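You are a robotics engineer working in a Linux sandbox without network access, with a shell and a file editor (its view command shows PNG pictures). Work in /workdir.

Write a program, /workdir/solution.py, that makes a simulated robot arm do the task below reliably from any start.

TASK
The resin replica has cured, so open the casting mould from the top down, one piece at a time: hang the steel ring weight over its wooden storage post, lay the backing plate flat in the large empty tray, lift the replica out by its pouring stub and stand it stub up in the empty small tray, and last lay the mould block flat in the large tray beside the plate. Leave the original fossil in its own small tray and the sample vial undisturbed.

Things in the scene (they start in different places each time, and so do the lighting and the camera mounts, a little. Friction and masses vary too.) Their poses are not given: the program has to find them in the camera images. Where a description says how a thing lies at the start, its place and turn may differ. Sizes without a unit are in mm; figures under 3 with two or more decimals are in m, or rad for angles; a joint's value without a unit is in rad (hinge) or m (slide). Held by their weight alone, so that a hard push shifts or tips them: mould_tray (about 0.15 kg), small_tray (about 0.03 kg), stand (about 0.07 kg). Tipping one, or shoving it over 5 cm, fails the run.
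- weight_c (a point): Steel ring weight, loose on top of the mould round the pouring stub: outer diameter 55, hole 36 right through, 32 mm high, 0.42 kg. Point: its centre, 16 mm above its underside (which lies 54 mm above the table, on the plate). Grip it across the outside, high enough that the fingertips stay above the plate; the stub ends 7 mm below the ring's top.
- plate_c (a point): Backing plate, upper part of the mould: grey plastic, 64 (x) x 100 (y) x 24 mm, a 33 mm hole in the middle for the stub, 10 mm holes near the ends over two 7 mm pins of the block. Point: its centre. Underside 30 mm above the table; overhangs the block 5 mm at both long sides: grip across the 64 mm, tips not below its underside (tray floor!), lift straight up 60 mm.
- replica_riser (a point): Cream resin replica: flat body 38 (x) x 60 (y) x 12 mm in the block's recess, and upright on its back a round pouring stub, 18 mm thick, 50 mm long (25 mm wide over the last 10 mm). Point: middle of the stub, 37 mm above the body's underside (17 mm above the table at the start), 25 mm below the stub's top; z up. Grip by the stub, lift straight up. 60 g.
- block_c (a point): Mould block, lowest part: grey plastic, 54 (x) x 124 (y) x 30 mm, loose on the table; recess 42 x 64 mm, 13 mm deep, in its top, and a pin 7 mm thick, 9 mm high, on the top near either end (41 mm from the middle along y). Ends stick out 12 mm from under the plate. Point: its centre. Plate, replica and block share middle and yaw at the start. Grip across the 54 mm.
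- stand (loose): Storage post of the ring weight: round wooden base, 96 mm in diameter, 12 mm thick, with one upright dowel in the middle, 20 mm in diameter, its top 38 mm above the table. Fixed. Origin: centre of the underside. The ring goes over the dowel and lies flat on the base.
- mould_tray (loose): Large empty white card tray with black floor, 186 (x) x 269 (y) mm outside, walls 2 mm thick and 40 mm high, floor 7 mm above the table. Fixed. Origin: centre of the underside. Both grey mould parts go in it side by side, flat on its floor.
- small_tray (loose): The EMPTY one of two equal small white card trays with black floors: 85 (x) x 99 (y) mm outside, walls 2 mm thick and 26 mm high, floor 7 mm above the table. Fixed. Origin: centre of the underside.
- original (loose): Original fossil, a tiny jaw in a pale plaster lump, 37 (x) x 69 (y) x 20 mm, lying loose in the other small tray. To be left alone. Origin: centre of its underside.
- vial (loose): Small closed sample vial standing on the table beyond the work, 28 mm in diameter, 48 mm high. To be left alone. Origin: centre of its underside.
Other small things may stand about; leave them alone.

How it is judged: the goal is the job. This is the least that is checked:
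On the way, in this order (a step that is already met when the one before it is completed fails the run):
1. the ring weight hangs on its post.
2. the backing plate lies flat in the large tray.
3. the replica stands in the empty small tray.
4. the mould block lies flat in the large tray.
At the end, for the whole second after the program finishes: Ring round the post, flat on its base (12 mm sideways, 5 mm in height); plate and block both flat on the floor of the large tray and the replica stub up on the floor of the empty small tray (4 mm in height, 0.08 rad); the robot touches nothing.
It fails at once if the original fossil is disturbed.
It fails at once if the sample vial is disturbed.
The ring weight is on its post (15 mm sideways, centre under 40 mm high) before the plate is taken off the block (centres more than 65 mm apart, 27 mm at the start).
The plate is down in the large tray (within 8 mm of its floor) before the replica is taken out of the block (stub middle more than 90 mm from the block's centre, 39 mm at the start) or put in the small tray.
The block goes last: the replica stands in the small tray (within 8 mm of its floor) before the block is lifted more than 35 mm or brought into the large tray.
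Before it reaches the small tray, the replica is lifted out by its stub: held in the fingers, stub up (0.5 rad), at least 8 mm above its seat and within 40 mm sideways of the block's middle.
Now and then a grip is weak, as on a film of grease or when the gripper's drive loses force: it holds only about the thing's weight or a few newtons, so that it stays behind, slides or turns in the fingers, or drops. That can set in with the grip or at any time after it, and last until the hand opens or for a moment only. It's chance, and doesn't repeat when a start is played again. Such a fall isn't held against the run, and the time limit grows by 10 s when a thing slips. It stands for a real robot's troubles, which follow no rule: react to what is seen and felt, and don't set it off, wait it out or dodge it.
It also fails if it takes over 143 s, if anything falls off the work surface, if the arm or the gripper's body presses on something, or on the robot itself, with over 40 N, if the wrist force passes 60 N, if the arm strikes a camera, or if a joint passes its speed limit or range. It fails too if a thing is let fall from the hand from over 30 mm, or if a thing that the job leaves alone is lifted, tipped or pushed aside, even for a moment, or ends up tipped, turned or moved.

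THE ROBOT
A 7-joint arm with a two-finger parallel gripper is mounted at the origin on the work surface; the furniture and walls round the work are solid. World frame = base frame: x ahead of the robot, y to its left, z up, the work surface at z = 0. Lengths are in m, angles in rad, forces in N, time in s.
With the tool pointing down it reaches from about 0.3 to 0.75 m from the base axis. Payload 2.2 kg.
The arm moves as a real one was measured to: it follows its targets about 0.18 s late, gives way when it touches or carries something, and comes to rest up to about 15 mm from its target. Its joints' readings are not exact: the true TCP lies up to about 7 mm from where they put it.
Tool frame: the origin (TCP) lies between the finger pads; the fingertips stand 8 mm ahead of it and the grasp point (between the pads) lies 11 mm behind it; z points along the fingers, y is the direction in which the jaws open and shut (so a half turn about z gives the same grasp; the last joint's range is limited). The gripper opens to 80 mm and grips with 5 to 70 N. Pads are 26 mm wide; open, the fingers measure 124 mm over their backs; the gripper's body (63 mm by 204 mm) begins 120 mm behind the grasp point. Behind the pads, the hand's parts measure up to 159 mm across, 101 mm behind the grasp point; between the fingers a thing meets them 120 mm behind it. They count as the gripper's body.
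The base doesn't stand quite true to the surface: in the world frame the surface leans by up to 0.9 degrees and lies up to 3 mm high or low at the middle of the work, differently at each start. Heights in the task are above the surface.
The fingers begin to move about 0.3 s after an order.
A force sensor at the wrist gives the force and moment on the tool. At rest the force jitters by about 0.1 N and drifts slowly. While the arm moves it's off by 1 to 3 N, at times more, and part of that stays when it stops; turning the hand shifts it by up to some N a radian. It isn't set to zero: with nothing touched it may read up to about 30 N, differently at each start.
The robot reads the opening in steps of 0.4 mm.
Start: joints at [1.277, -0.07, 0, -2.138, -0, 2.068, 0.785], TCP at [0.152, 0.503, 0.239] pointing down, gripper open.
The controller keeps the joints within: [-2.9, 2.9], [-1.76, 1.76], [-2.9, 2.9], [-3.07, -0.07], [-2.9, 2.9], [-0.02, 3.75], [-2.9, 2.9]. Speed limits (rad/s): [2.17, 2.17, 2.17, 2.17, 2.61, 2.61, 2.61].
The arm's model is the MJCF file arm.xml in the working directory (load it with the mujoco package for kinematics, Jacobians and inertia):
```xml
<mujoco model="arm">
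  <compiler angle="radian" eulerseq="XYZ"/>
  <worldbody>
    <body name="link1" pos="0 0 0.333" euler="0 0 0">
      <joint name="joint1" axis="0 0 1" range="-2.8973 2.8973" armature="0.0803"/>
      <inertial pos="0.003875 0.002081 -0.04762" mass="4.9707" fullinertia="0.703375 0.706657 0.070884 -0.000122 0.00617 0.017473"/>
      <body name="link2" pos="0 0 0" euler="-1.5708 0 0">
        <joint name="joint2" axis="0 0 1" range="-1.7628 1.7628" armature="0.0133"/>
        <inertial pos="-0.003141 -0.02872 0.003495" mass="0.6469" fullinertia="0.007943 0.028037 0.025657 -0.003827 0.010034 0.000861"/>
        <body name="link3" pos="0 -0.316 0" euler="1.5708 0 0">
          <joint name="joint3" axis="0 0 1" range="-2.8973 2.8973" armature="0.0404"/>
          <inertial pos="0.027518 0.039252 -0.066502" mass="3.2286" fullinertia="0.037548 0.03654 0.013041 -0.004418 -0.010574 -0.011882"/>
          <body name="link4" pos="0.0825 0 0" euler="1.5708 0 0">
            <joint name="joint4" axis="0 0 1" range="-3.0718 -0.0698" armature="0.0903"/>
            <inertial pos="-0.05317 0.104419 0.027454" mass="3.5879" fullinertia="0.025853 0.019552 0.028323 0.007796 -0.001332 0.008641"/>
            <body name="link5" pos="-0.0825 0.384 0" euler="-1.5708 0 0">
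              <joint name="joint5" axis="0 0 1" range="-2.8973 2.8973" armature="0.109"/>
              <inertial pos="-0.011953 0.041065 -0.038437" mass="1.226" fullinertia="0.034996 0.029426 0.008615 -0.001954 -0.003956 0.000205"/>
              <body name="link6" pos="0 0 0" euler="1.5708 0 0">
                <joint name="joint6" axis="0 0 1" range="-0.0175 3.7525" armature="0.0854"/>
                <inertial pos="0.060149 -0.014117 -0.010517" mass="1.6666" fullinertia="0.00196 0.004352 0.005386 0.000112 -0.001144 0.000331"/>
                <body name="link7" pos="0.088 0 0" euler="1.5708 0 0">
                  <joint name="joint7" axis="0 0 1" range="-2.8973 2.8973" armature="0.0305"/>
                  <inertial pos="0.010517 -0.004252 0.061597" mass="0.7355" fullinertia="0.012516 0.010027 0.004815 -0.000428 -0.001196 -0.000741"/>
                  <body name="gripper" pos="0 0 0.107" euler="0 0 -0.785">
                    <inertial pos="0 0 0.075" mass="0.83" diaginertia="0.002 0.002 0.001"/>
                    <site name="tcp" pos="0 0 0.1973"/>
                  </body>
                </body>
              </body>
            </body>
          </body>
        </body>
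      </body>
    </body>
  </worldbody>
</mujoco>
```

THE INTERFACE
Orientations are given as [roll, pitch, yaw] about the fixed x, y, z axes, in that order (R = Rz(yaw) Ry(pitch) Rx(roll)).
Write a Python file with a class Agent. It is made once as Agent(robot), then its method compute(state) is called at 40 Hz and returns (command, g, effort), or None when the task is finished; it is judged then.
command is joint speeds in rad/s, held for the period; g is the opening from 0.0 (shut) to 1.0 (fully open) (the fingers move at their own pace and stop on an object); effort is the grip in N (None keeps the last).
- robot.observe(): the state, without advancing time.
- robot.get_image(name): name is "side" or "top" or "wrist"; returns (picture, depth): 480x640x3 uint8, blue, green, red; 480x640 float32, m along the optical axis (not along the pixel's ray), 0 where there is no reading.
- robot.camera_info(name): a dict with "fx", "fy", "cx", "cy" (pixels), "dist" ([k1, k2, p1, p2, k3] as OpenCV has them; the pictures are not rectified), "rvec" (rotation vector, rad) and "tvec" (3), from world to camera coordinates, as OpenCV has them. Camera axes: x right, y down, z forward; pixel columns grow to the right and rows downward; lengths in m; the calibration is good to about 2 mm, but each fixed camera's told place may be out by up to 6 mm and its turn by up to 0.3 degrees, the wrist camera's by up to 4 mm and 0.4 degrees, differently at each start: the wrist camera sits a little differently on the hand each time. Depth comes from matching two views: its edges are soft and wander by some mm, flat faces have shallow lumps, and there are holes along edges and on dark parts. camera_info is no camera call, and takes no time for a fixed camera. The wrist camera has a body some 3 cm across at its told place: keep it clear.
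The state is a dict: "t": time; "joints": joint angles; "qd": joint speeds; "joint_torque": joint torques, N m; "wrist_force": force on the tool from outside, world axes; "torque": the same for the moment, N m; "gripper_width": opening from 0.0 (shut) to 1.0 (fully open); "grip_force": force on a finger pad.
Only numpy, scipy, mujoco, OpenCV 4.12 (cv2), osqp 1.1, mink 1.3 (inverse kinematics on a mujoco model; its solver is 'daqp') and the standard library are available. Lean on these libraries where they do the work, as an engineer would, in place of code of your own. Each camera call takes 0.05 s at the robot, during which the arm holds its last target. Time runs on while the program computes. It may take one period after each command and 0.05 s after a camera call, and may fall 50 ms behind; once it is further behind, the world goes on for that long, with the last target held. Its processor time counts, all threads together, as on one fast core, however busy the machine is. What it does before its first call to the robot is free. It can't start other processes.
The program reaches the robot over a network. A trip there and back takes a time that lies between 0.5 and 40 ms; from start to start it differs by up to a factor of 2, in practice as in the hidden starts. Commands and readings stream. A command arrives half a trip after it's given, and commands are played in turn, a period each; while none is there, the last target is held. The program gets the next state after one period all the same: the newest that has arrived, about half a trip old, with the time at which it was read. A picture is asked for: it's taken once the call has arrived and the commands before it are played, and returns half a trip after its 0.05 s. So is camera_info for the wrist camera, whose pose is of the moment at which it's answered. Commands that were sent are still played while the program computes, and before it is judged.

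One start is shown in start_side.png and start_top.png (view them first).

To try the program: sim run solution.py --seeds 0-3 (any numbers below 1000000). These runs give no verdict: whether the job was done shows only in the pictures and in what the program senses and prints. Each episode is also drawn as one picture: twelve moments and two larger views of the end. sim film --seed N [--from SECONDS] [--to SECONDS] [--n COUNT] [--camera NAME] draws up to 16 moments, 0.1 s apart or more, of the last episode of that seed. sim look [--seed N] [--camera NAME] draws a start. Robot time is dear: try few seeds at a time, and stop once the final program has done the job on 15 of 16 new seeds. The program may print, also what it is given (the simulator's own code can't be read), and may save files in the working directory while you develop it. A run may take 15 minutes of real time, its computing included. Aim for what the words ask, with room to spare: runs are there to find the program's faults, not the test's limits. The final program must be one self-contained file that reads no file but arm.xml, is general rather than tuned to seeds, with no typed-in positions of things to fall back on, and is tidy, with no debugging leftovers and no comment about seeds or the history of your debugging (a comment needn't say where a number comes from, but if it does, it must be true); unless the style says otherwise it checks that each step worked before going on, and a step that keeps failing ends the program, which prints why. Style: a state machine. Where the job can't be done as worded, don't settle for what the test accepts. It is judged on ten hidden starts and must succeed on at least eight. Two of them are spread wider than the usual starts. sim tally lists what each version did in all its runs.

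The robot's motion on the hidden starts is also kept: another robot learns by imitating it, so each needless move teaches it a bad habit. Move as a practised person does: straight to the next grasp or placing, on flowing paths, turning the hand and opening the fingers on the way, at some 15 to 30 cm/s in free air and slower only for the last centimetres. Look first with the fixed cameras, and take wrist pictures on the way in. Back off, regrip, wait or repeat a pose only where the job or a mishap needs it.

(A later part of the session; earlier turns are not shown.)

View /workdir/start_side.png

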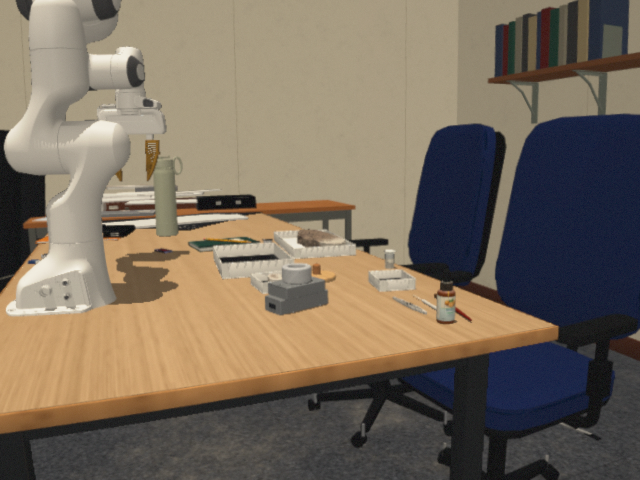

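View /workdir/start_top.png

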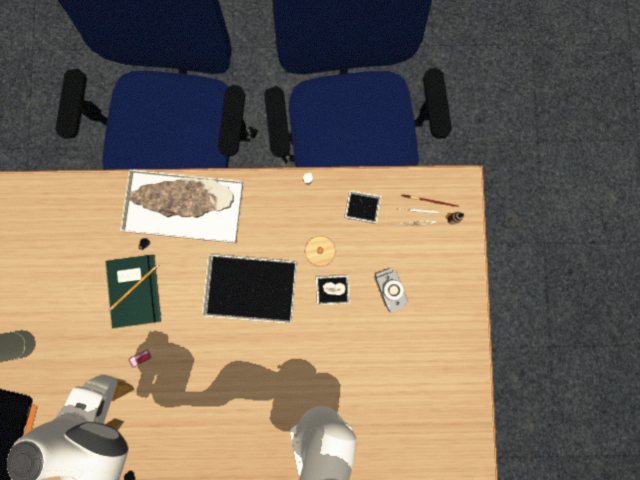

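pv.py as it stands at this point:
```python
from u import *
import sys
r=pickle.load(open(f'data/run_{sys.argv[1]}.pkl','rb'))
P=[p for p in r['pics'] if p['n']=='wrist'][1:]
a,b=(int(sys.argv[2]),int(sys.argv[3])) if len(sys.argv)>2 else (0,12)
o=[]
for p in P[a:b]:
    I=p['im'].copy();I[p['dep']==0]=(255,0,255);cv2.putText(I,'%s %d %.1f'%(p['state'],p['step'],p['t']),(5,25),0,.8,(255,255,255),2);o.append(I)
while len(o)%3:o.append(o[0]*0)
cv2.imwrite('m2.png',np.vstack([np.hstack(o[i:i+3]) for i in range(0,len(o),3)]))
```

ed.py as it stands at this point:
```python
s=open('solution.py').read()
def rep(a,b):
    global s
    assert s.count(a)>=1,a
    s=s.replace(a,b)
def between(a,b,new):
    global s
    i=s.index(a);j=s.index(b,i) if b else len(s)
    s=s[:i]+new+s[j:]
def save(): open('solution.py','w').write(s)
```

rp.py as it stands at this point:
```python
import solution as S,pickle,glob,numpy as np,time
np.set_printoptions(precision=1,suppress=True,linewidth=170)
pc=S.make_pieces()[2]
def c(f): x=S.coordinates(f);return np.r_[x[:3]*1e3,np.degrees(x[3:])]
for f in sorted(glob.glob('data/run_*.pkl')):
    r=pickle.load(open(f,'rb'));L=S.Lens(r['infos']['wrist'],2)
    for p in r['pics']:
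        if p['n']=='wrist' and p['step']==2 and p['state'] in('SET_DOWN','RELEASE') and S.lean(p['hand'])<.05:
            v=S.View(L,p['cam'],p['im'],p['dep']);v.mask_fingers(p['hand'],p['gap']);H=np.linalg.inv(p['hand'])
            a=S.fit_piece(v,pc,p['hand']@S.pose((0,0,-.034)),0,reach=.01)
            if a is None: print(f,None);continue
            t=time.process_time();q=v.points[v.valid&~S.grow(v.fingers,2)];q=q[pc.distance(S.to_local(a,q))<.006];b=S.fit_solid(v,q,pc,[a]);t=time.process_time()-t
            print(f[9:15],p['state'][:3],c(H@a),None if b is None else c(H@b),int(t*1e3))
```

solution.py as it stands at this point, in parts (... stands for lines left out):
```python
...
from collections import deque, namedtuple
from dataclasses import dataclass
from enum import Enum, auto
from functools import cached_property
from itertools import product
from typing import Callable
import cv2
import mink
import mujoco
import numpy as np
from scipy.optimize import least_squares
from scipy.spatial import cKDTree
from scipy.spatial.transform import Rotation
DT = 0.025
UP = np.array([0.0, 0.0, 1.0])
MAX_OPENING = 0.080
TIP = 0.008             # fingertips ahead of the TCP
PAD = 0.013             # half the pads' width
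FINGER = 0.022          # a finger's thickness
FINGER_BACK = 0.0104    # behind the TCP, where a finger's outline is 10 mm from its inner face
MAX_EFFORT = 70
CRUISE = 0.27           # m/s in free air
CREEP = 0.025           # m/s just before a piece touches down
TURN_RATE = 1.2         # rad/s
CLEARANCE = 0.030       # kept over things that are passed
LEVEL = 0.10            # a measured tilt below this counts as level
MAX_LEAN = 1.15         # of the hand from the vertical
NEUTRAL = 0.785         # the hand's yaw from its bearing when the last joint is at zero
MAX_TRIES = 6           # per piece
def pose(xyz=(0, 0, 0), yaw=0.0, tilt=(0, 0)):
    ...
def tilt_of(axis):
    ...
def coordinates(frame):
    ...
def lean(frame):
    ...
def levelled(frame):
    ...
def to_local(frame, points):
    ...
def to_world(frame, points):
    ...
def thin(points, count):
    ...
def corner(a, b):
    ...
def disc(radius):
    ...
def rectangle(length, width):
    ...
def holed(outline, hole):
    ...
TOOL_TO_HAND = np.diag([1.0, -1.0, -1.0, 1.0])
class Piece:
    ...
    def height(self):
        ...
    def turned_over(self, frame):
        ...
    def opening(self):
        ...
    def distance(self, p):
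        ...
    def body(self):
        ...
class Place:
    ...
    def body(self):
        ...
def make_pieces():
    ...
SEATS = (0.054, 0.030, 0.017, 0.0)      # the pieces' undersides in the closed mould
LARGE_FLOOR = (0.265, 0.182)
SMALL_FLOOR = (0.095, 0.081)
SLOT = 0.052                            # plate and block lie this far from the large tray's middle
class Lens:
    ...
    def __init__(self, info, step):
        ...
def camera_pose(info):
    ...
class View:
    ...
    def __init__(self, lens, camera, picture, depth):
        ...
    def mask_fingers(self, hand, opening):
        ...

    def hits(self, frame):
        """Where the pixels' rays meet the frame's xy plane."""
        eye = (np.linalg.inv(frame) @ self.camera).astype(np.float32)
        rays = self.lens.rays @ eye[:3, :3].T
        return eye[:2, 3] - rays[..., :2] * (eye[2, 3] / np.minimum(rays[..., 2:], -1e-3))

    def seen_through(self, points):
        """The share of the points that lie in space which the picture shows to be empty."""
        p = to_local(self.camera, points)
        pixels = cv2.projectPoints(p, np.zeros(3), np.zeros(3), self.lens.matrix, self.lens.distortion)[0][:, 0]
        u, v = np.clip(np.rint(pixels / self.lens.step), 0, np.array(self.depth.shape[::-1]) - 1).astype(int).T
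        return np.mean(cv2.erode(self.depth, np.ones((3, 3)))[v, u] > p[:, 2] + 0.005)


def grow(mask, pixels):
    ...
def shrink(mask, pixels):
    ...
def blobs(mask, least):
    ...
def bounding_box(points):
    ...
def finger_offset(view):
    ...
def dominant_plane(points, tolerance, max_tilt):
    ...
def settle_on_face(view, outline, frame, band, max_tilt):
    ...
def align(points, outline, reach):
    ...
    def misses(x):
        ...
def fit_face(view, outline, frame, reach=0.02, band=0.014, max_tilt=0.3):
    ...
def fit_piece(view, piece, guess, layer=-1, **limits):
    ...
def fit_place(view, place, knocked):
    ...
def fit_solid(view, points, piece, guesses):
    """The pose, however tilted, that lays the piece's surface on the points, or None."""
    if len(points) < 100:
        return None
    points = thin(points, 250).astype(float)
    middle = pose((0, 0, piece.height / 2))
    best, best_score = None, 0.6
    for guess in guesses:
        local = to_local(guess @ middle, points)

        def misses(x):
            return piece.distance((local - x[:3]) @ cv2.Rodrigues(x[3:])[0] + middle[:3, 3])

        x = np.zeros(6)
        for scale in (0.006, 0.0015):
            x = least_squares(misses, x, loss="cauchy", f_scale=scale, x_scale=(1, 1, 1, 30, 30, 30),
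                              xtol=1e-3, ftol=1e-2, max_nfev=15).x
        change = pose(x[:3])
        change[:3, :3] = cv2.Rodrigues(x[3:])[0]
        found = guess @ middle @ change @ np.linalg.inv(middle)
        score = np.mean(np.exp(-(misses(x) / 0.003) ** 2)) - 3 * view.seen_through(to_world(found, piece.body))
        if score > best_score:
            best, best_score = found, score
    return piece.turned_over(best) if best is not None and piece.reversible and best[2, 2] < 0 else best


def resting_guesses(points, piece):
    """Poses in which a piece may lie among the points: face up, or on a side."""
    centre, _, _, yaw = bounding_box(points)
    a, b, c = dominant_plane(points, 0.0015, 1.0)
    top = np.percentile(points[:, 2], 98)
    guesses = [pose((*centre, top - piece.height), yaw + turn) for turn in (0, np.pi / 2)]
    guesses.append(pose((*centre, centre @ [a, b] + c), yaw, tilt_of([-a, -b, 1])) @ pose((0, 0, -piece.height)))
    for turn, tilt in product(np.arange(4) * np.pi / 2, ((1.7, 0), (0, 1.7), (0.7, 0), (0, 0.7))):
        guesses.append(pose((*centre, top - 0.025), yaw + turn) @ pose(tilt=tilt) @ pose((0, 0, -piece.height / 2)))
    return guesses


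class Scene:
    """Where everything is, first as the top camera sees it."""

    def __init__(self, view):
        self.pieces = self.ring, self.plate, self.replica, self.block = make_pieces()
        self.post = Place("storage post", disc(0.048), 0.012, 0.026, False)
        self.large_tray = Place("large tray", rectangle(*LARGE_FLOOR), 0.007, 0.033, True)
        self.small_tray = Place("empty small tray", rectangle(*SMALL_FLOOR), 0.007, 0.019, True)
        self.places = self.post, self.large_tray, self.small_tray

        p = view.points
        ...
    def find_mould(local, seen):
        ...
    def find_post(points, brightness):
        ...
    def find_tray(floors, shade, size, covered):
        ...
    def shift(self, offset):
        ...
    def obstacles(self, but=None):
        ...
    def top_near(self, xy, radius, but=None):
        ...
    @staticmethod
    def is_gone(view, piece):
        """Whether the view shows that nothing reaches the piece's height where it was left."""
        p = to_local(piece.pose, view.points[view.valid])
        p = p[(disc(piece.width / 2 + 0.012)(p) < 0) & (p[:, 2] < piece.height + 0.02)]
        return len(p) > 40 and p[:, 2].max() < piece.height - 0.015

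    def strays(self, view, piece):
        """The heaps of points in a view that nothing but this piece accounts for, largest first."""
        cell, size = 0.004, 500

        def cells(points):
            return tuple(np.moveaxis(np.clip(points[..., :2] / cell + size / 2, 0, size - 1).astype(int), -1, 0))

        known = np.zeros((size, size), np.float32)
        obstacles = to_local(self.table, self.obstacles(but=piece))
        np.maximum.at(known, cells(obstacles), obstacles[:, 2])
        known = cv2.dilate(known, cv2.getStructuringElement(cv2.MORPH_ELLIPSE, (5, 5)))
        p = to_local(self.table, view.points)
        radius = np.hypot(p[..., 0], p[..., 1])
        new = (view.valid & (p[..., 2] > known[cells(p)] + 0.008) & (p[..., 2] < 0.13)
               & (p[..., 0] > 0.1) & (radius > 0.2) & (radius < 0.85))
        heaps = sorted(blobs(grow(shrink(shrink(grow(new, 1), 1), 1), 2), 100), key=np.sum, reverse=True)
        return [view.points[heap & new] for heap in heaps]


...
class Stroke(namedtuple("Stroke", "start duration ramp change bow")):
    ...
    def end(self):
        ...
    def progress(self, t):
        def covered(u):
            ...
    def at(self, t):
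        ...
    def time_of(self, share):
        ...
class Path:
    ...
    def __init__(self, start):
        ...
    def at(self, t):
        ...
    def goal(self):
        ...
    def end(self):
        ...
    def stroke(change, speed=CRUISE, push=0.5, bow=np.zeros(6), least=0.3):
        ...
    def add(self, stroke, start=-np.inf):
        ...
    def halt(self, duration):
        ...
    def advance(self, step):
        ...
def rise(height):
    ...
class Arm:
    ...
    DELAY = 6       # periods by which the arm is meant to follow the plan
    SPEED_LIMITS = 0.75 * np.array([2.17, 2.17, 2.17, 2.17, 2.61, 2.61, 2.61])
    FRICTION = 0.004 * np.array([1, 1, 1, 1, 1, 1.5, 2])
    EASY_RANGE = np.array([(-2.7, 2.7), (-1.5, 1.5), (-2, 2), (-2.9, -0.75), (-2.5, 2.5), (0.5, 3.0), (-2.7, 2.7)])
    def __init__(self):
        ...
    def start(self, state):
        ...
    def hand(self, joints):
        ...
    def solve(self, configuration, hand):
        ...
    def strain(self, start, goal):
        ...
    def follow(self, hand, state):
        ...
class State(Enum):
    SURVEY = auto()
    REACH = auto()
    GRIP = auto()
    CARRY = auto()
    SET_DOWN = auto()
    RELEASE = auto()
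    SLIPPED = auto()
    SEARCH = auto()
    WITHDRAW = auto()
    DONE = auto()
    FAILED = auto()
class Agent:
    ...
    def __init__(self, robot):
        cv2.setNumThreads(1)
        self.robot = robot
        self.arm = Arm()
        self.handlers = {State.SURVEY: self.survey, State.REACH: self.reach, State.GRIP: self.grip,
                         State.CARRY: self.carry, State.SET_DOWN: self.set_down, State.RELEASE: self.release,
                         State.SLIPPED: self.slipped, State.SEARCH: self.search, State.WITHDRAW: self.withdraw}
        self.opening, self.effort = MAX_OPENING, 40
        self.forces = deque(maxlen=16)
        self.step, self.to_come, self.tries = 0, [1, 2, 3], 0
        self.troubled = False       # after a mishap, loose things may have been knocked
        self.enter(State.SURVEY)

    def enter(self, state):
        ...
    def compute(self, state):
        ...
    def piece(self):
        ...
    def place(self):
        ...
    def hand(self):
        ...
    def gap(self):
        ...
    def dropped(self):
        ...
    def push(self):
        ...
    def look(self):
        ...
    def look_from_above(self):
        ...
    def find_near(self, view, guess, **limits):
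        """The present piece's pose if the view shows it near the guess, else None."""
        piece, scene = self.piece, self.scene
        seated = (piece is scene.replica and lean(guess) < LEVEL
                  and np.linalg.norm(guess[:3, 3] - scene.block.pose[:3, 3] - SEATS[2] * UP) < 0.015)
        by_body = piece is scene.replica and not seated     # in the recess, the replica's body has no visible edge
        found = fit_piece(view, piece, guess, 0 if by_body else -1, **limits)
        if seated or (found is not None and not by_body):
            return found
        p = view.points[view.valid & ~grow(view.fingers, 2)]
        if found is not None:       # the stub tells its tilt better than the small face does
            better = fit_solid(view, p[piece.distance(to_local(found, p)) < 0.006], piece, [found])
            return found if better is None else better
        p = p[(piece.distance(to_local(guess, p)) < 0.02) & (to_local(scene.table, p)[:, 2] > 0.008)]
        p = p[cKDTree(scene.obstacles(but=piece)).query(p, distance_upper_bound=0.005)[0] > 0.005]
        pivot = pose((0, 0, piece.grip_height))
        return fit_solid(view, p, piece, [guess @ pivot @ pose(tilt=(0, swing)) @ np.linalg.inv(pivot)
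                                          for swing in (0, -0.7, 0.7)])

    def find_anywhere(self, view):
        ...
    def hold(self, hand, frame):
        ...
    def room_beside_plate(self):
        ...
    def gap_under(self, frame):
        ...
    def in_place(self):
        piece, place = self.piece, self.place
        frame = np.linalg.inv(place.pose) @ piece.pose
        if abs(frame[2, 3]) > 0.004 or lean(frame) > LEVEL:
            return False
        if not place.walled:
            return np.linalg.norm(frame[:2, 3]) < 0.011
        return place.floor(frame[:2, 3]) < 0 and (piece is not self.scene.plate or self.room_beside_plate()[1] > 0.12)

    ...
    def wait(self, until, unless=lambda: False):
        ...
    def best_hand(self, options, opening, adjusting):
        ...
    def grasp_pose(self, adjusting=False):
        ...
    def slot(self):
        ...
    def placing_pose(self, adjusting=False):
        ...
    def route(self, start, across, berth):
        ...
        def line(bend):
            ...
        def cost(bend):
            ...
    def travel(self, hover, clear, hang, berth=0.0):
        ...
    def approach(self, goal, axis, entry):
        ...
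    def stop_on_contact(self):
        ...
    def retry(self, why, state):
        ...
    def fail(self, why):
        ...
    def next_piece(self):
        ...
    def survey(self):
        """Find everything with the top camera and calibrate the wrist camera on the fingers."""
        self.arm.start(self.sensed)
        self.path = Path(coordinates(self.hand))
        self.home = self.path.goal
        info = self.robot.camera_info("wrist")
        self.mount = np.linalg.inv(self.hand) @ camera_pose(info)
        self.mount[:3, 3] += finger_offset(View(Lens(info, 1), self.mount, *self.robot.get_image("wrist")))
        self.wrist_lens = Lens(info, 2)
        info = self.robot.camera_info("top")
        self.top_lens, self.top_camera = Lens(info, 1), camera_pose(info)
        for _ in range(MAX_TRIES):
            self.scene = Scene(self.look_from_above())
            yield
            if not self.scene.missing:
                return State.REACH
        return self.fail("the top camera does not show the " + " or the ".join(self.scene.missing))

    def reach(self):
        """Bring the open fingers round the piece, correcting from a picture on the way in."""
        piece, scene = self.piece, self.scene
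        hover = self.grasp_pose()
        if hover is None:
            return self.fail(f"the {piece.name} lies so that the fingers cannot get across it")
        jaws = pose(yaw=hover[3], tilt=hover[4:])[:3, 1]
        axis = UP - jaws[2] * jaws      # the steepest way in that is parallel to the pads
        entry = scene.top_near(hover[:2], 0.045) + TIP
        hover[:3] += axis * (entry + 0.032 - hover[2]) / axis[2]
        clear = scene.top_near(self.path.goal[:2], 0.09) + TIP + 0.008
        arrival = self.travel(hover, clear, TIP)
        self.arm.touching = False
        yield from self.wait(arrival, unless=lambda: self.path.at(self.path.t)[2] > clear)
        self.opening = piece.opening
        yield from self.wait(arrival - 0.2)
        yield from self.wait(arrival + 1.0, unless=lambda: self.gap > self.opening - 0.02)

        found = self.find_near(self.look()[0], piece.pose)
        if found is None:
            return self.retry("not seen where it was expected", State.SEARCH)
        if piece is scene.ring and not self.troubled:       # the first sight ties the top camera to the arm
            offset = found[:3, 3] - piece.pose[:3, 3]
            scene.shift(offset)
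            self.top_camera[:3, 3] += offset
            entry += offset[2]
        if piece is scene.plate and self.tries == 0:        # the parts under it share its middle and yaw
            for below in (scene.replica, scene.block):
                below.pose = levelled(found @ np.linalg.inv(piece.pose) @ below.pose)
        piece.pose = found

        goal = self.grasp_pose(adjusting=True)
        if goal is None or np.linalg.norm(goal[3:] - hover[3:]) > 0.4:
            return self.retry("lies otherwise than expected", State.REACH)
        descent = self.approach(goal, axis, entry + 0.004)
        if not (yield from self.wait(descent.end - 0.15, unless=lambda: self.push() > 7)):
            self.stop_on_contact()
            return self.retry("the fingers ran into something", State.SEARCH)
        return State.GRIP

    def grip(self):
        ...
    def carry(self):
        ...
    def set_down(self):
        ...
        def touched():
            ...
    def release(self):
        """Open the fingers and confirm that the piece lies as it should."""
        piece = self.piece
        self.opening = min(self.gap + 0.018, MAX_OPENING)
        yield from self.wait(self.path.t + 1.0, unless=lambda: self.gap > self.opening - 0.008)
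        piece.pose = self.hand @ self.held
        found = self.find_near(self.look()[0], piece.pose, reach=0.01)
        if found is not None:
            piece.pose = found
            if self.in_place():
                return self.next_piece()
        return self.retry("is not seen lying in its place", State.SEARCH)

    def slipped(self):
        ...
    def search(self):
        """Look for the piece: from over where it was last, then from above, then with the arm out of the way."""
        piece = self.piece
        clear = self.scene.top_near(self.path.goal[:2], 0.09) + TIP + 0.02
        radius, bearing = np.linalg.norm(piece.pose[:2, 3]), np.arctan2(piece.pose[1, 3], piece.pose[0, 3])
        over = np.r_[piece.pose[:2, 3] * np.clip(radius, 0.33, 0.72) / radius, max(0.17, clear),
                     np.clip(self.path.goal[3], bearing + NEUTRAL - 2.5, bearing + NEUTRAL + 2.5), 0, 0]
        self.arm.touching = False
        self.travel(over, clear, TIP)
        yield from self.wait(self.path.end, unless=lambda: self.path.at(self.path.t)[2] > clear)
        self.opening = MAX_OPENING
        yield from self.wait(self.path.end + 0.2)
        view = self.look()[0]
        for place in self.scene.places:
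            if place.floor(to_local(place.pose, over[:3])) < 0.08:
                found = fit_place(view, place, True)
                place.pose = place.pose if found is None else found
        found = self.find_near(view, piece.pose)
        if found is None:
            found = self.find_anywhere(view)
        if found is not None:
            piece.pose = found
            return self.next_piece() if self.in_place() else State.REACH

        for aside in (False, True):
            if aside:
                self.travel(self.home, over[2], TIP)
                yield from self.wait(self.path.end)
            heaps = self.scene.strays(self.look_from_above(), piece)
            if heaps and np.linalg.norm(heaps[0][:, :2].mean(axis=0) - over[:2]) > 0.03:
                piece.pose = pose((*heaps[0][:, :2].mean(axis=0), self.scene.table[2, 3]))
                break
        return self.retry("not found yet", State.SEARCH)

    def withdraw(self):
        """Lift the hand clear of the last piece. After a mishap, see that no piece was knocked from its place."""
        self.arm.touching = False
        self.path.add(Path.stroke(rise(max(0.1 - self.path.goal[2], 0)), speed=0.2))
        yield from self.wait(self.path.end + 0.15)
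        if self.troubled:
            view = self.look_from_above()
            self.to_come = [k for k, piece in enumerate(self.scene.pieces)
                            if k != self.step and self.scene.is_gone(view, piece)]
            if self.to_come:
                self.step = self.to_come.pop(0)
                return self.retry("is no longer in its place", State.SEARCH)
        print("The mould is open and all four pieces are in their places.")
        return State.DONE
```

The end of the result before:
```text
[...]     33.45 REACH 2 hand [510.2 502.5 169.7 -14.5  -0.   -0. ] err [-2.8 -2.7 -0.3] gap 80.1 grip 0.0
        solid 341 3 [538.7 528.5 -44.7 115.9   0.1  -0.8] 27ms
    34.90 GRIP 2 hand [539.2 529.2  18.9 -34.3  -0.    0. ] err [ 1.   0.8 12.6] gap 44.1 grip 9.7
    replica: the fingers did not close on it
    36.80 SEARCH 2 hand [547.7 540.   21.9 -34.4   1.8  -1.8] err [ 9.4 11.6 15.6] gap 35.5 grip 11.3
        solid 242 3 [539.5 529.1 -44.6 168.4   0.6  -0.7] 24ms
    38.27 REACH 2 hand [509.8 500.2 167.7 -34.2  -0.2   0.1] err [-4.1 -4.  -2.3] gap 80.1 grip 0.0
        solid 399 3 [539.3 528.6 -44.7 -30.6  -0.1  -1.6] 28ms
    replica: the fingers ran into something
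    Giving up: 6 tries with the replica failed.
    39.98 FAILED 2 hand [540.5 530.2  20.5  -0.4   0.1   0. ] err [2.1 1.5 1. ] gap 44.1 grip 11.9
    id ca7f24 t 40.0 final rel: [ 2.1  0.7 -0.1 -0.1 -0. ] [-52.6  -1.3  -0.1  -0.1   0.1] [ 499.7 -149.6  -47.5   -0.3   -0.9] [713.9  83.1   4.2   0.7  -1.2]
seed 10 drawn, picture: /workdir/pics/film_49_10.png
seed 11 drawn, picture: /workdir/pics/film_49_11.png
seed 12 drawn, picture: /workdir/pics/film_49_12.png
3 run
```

```bash
cd /workdir; python pv.py ca7f24 7 13
```

View /workdir/m2.png

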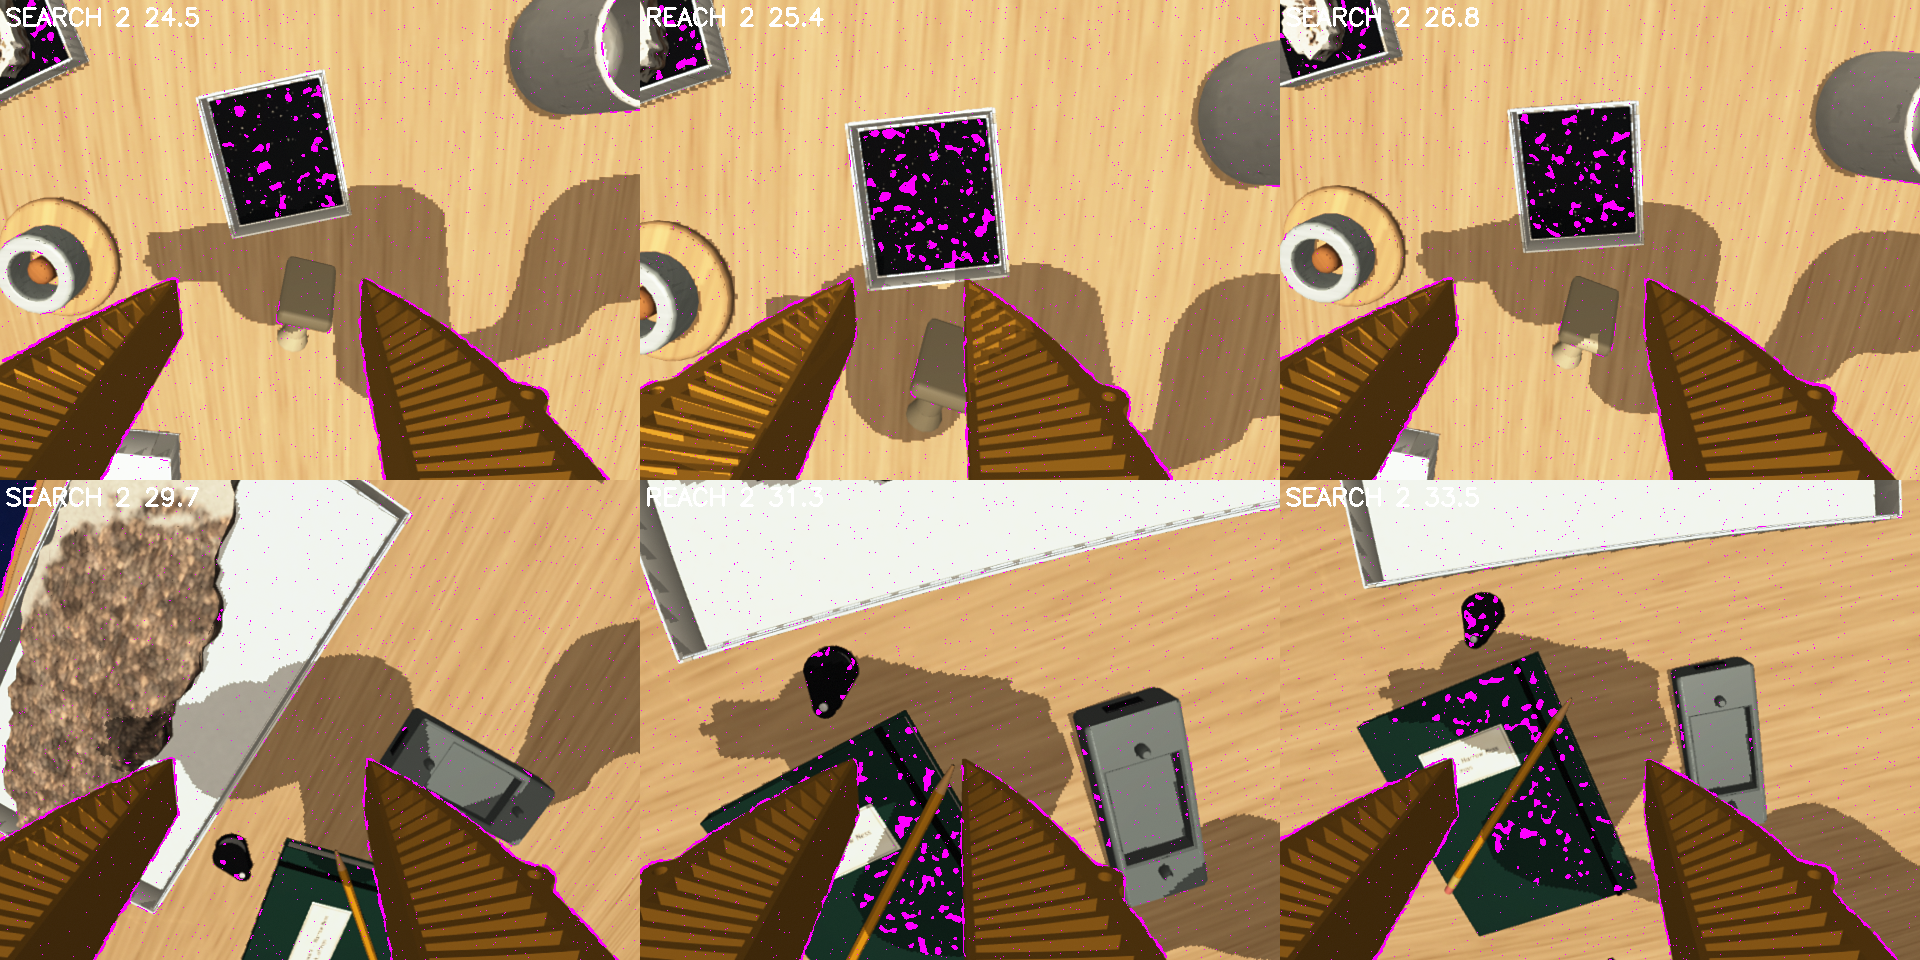

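```bash
cd /workdir; cat > e6.py <<'E'
from ed import *
between("    def seen_through(","def grow(",'''    def evidence(self, piece, frame):
        """The share of a piece at this pose that the picture confirms, less thrice the share it sees through."""
        p = to_local(self.camera, to_world(frame, thin(piece.body, 400)))
        pixels = cv2.projectPoints(p, np.zeros(3), np.zeros(3), self.lens.matrix, self.lens.distortion)[0][:, 0]
        u, v = np.clip(np.rint(pixels / self.lens.step), 0, np.array(self.depth.shape[::-1]) - 1).astype(int).T
        confirmed = np.abs(piece.distance(to_local(frame, self.points[v, u]))) < 0.004
        through = cv2.erode(self.depth, np.ones((3, 3)))[v, u] > p[:, 2] + 0.005
        return np.sum((confirmed - 3 * through)[self.valid[v, u]]) / max(np.sum(self.valid[v, u]), 0.3 * len(p))


''')
rep("best, best_score = None, 0.6\n    for guess in guesses:","best, best_score = None, 0.4\n    for guess in guesses:")
rep(" - 3 * view.seen_through(to_world(found, piece.body))"," * view.evidence(piece, found)")
between("def resting_guesses(","class Scene",'''def resting_guesses(points, piece):
    """Poses in which a piece may lie among the points: face up, and the best of many turned any way."""
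    centre, _, _, yaw = bounding_box(points)
    points = thin(points, 120).astype(float)
    top = points[:, 2].max()
    turns = Rotation.random(1500, random_state=0).as_matrix()
    bodies = thin(piece.body, 150) @ turns.transpose(0, 2, 1)
    spots = (points.min(axis=0) + points.max(axis=0) - bodies.min(axis=1) - bodies.max(axis=1)) / 2
    spots[:, 2] = top - bodies[..., 2].max(axis=1)
    misses = np.minimum(np.abs(piece.distance((points - spots[:, None]) @ turns)), 0.012).mean(axis=1)
    guesses = [pose((*centre, top - piece.height), yaw + turn) for turn in (0, np.pi / 2)]
    for k in np.argsort(misses)[:18]:
        guesses.append(pose(spots[k]))
        guesses[-1][:3, :3] = turns[k]
    return guesses


''')
rep("""            return found if better is None else better
""","""            if better is not None:
                return better
""")
rep("""        if seated or (found is not None and not by_body):
            return found
""","""        if found is not None and self.tries and view.evidence(piece, found) < 0.3 and not seated:
            found = None
        if seated or (found is not None and not by_body):
            return found
""")
rep("""        if found is not None and self.tries and view.evidence(piece, found) < 0.3 and not seated:""","""        if found is not None and not seated and view.evidence(piece, found) < 0.2:""")
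rep("    def strays(self, view, piece):","    def strays(self, view, piece, where=True):")
rep("new = (view.valid & (p","new = (view.valid & where & (p")
rep("return [view.points[heap & new] for heap in heaps]","return [view.points[heap & new] for heap in heaps if np.sum(heap & new) >= 100]")
rep("""            self.scene = Scene(self.look_from_above())
""","""            self.first_view = self.look_from_above()
            self.scene = Scene(self.first_view)
""")
rep("        self.home = self.path.goal\n","        self.home = self.path.goal\n")
between("        for aside in (False, True):","    def withdraw",'''        self.misses += 1
        if self.misses > 1:
            self.travel(self.home, over[2], TIP)
            yield from self.wait(self.path.end)
        view = self.look_from_above()
        heaps = self.scene.strays(view, piece, where=view.depth < self.first_view.depth - 0.008)
        if heaps:
            piece.pose = pose((*heaps[0][:, :2].mean(axis=0), self.scene.table[2, 3]))
        return self.retry("not found yet", State.SEARCH)

''')
rep("""        over = np.r_[piece.pose[:2, 3] * np.clip(radius, 0.33, 0.72) / radius, max(0.17, clear),
                     np.clip(self.path.goal[3], bearing + NEUTRAL - 2.5, bearing + NEUTRAL + 2.5), 0, 0]
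""","""        turn = np.clip(self.path.goal[3] - bearing - NEUTRAL, -2.5, 2.5)
        if self.misses:         # look from another side
            turn -= np.copysign(1.2, turn)
        over = np.r_[piece.pose[:2, 3] * np.clip(radius, 0.33, 0.72) / radius, max(0.17, clear),
                     bearing + NEUTRAL + turn, 0, 0]
""")
rep("""            piece.pose = found
            return self.next_piece() if""","""            piece.pose, self.misses = found, 0
            return self.next_piece() if""")
rep("        self.troubled = False ","        self.misses = 0             # searches in a row that found nothing\n        self.troubled = False ")
rep("Look for the piece: from over where it was last, then from above, then with the arm out of the way.","Look for the piece from over where it was last; failing that, ask the top camera where to look next.")
rep("if abs(frame[2, 3]) > 0.004 or","if abs(frame[2, 3]) > 0.005 or")
save()
E
python e6.py; cat > st.py <<'E'
import solution as S,pickle,glob,numpy as np,time,sys
from solution import pose
np.set_printoptions(precision=1,suppress=True,linewidth=170)
def c(f): x=S.coordinates(f);return np.r_[x[:3]*1e3,np.degrees(x[3:])]
d=pickle.load(open('data/cap_1.pkl','rb'));im,dep,ci=d['top'];a=S.Agent(None);a.scene=sc=S.Scene(S.View(S.Lens(ci,1),S.camera_pose(ci),im,dep))
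ev={}
for f in sorted(glob.glob('data/run_*.pkl')):
    r=pickle.load(open(f,'rb'));L=S.Lens(r['infos']['wrist'],2)
    for p in r['pics']:
        if 'cam' not in p: continue
        v=S.View(L,p['cam'],p['im'],p['dep']);v.mask_fingers(p['hand'],p['gap']);a.step=p['step']
        for t,P in zip(sc.pieces+sc.places,p['poses']): t.pose=P
        sc.others,sc.table=p['others'],p['table']
        if p['state']=='SEARCH':
            t=time.process_time();n=a.find_near(v,a.piece.pose);g=a.find_anywhere(v)
            print(f[9:15],p['step'],'%.1f'%p['t'],None if n is None else c(n)[:3],None if g is None else (c(g),round(v.evidence(a.piece,g),2)),'%.2f'%(time.process_time()-t))
        elif p['state'] in('REACH','RELEASE'):
            n=a.find_near(v,a.piece.pose);ev.setdefault((p['state'],p['step']),[]).append(-9 if n is None else round(float(v.evidence(a.piece,n)),1))
for k in ev: print(k,ev[k])
# synthetic
rng=np.random.default_rng(0);mount=r['mount']
for pc,tilts in((sc.replica,[(1.78,0),(0,1.95),(0,0),(1.,0)]),(sc.ring,[(1.57,0),(.6,0)]),(sc.plate,[(.6,0),(0,.4)]),(sc.block,[(.5,0),(0,.3),(3.14,0)])):
    ok=0;N=24
    for i in range(N):
        P=pose(rng.normal(0,.035,3)*[1,1,0],rng.uniform(0,7))@pose(tilt=tilts[i%len(tilts)]);P[2,3]-=S.to_world(P,pc.body)[:,2].min()
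        cam=pose((0,0,.17))@mount;D=L.rays@cam[:3,:3].T;zt=-cam[2,3]/D[...,2];m=np.linalg.norm((cam[:3,3]+D*zt[...,None]*.9)[...,:2]-P[:2,3],axis=2)<.1
        z=np.full(m.sum(),.2);nn=np.linalg.norm(D[m],axis=1)
        for _ in range(35): z=np.minimum(z+pc.distance(S.to_local(P,cam[:3,3]+D[m]*z[:,None]))/nn,zt[m])
        zt[m]=z;full=np.repeat(np.repeat(zt+rng.normal(0,.0007,zt.shape),2,0),2,1).astype('f4');v=S.View(L,cam,p['im'],full)
        pts=v.points[v.points[...,2]>.008];g=S.fit_solid(v,pts,pc,S.resting_guesses(pts,pc))
        ok+=g is not None and np.linalg.norm((g-P)@[0,0,pc.height/2,1])<.004 and abs(g[:3,2]@P[:3,2])>.98
    print(pc.name,ok,'/',N)
E
OMP_NUM_THREADS=1 python st.py
```

```text
1b2b06 0 9.3 None (array([ 626.8, -108.9,   41. ,  -71.7,   -6.1,   89.2]), np.float64(0.95)) 0.22
1b2b06 2 34.7 None (array([ 510.3, -252.7,   25.5,   18.8,  -97.2,  -33.3]), np.float64(0.96)) 0.25
1b2b06 2 46.6 [ 627.  -119.8   11.3] (array([ 626.9, -121.1,   11.5,  178.9,   -0.7,   -0. ]), np.float64(1.0)) 0.23
48d125 0 9.4 None (array([ 660.2,  115. ,   35.1, -111.7,   52.7,  -71.8]), np.float64(0.96)) 0.22
48d125 0 15.9 [640.9  92.2  33.5] (array([ 650.6,   61.8,   34.2, -154.9,  -85. ,  -28.6]), np.float64(0.95)) 0.21
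48d125 1 32.3 [525.8 171.1   5.9] (array([527.1, 171.5,   6. ,   9.2,  -0.7,  -0.3]), np.float64(0.98)) 0.19
48d125 2 45.3 None (array([ 551.4, -127.3,   27. ,  -75.3,   25.1,  -98.6]), np.float64(0.93)) 0.21
48d125 3 62.8 None (array([345.6,  20.5,   7.3,  -9.3,  -0.7,   0. ]), np.float64(0.99)) 0.23
5ac3b2 0 4.9 [447.6 391.7  63.9] (array([447.5, 391.9,  64. , 102.7,   0.7,  -1.6]), np.float64(0.99)) 0.28
5ac3b2 1 18.5 [289.3 120.3   4.2] (array([289.2, 120. ,   4. ,  61.2,  -0. ,  -1. ]), np.float64(0.97)) 0.20
5ac3b2 2 34.0 None (array([431. , 117.1,  25.8, -58.6,  52.4, -89.3]), np.float64(0.91)) 0.20
5ac3b2 2 42.7 [434.1 118.   26.6] (array([434.1, 118. ,  26.6, -52.1,  60.2, -82.6]), np.float64(0.96)) 0.21
5ac3b2 3 61.2 [ 464.7 -294.9    8.4] (array([ 464.1, -294.1,    8.3,  179.1,   -0.5,   -0.5]), np.float64(0.99)) 0.21
6376a4 1 15.6 [ 456.2 -289.7   33.9] (array([ 455.6, -290.9,   33.9,  106. ,   -0.9,   -0.4]), np.float64(0.92)) 0.16
6376a4 3 40.0 None None 0.02
6376a4 3 42.6 [ 421.6 -134.3    3.6] (array([ 422.3, -134.4,    3.7,  160.3,   -0.8,   -0.4]), np.float64(0.98)) 0.21
6e4aa6 2 24.2 None (array([ 688.7, -343.5,    5.2,   89.7,   -9.5, -154. ]), np.float64(0.71)) 0.40
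6e4aa6 2 27.3 None (array([ 556.4, -357.2,   22.6,  -94.8,    6.5,  100.5]), np.float64(0.98)) 0.24
6ea76b 3 28.3 [ 556.5 -197.5    1.6] (array([ 555.5, -197.4,    1.6,   35.4,   -0.4,   -0.6]), np.float64(0.98)) 0.23
a98903 0 5.4 None (array([425.6, 405.2,  61.6,  15.1,   0.9,  -0.7]), np.float64(1.0)) 0.28
a98903 1 20.0 [444.4 276.5   5.2] (array([ 445. ,  275.8,    5.1, -109.3,    0.3,   -0.9]), np.float64(0.97)) 0.19
a98903 2 35.0 None (array([422.9,  76.3,   9.4, 116.1,   0.7,  -1.1]), np.float64(0.98)) 0.24
a98903 3 39.9 [441.7 407.7   8.2] (array([441.2, 406.7,   8.2, -86.1,   0.6,  -1.3]), np.float64(0.99)) 0.34
a98903 3 45.0 None (array([ 505. ,  155.9,   17.7, -118.6,  -11.2,    5.5]), np.float64(0.98)) 0.25
ba0cb6 0 7.2 [ 460.1 -391.2   59.3] (array([ 459.9, -391.2,   59.5, -168.5,   -1. ,    0.8]), np.float64(0.99)) 0.17
ba0cb6 0 10.4 [ 460.  -392.    59.4] (array([ 459.9, -391.7,   59.7,   24.4,   -1.1,    1. ]), np.float64(0.99)) 0.17
ba0cb6 1 25.9 [386.8 230.3  14.4] (array([387.3, 230.1,  14.4, -20.1,  -0.1,  -0.5]), np.float64(0.98)) 0.15
ba0cb6 2 34.8 None (array([537.4,  71. ,  29.4,  75. ,  15.9,  61.1]), np.float64(0.92)) 0.24
ba0cb6 3 50.1 None (array([ 461.7, -229. ,    6.1,  140.8,   -0.8,    0. ]), np.float64(0.99)) 0.24
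ca7f24 2 24.5 None (array([ 460. ,  103.3,   34.8,   70.1, -108.8,   32.8]), np.float64(0.93)) 0.27
ca7f24 2 26.8 None (array([ 461.1,  102.8,   34.5, -103.4, -110.2,   31.2]), np.float64(0.94)) 0.23
ca7f24 2 29.7 None (array([649.8, 308.4,  13.7,  38.7,  75.8, 161.6]), np.float64(1.0)) 0.24
ca7f24 2 33.5 [536.4 529.2 -44.4] (array([527.3, 544.9,  16.6,  19.5,  91.9, 152.8]), np.float64(1.0)) 0.39
ca7f24 2 38.3 None (array([527.6, 544.3,  17.3, -37.1, -88.2, 154.4]), np.float64(1.0)) 0.42
e48c94 3 33.4 None (array([ 724.3, -341.2,  -12.3, -116.3,  -40.3,  -79.7]), np.float64(0.69)) 0.27
e48c94 3 35.9 [468.7 154.6   2.4] (array([467.8, 154.4,   2.5, -14.4,  -0.8,  -0.5]), np.float64(0.99)) 0.20
('REACH', 0) [1.0, 1.0, 1.0, 1.0, 1.0, 1.0, 1.0, 1.0, 1.0, 1.0, 1.0, 1.0, 1.0, 1.0, 1.0, 1.0, 1.0, 1.0]
('RELEASE', 0) [1.0, 1.0, 1.0, 1.0, 1.0, 1.0, 1.0, 1.0, 1.0, 1.0, 1.0]
('REACH', 1) [0.9, 0.9, 0.9, 1.0, 0.9, 1.0, 0.9, 0.9, 0.9, 0.9, 0.9, 1.0, 0.9, 0.9, 0.9]
('RELEASE', 1) [1.0, 1.0, 1.0, 1.0, 1.0, 1.0, 1.0, 1.0, 1.0, 1.0]
('REACH', 2) [1.0, 0.9, 1.0, 1.0, 0.9, 1.0, 0.9, 0.9, 1.0, 1.0, -9, 0.9, 1.0, 1.0, 1.0, 1.0, 1.0, -9, 0.8, 0.6, 0.6, 1.0]
('RELEASE', 2) [1.0, 1.0, 0.9, 0.6, 1.0, 1.0, 1.0, 0.9, 1.0]
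('REACH', 3) [1.0, 1.0, 1.0, 1.0, 1.0, 1.0, 1.0, 1.0, 1.0, 1.0, 1.0, 1.0, 1.0, 1.0, 1.0, 1.0, 1.0]
('RELEASE', 3) [1.0, 1.0, 1.0, 1.0, 1.0, 1.0, 1.0, 1.0, 1.0]
replica 24 / 24
ring weight 24 / 24
backing plate 24 / 24
mould block 24 / 24
```

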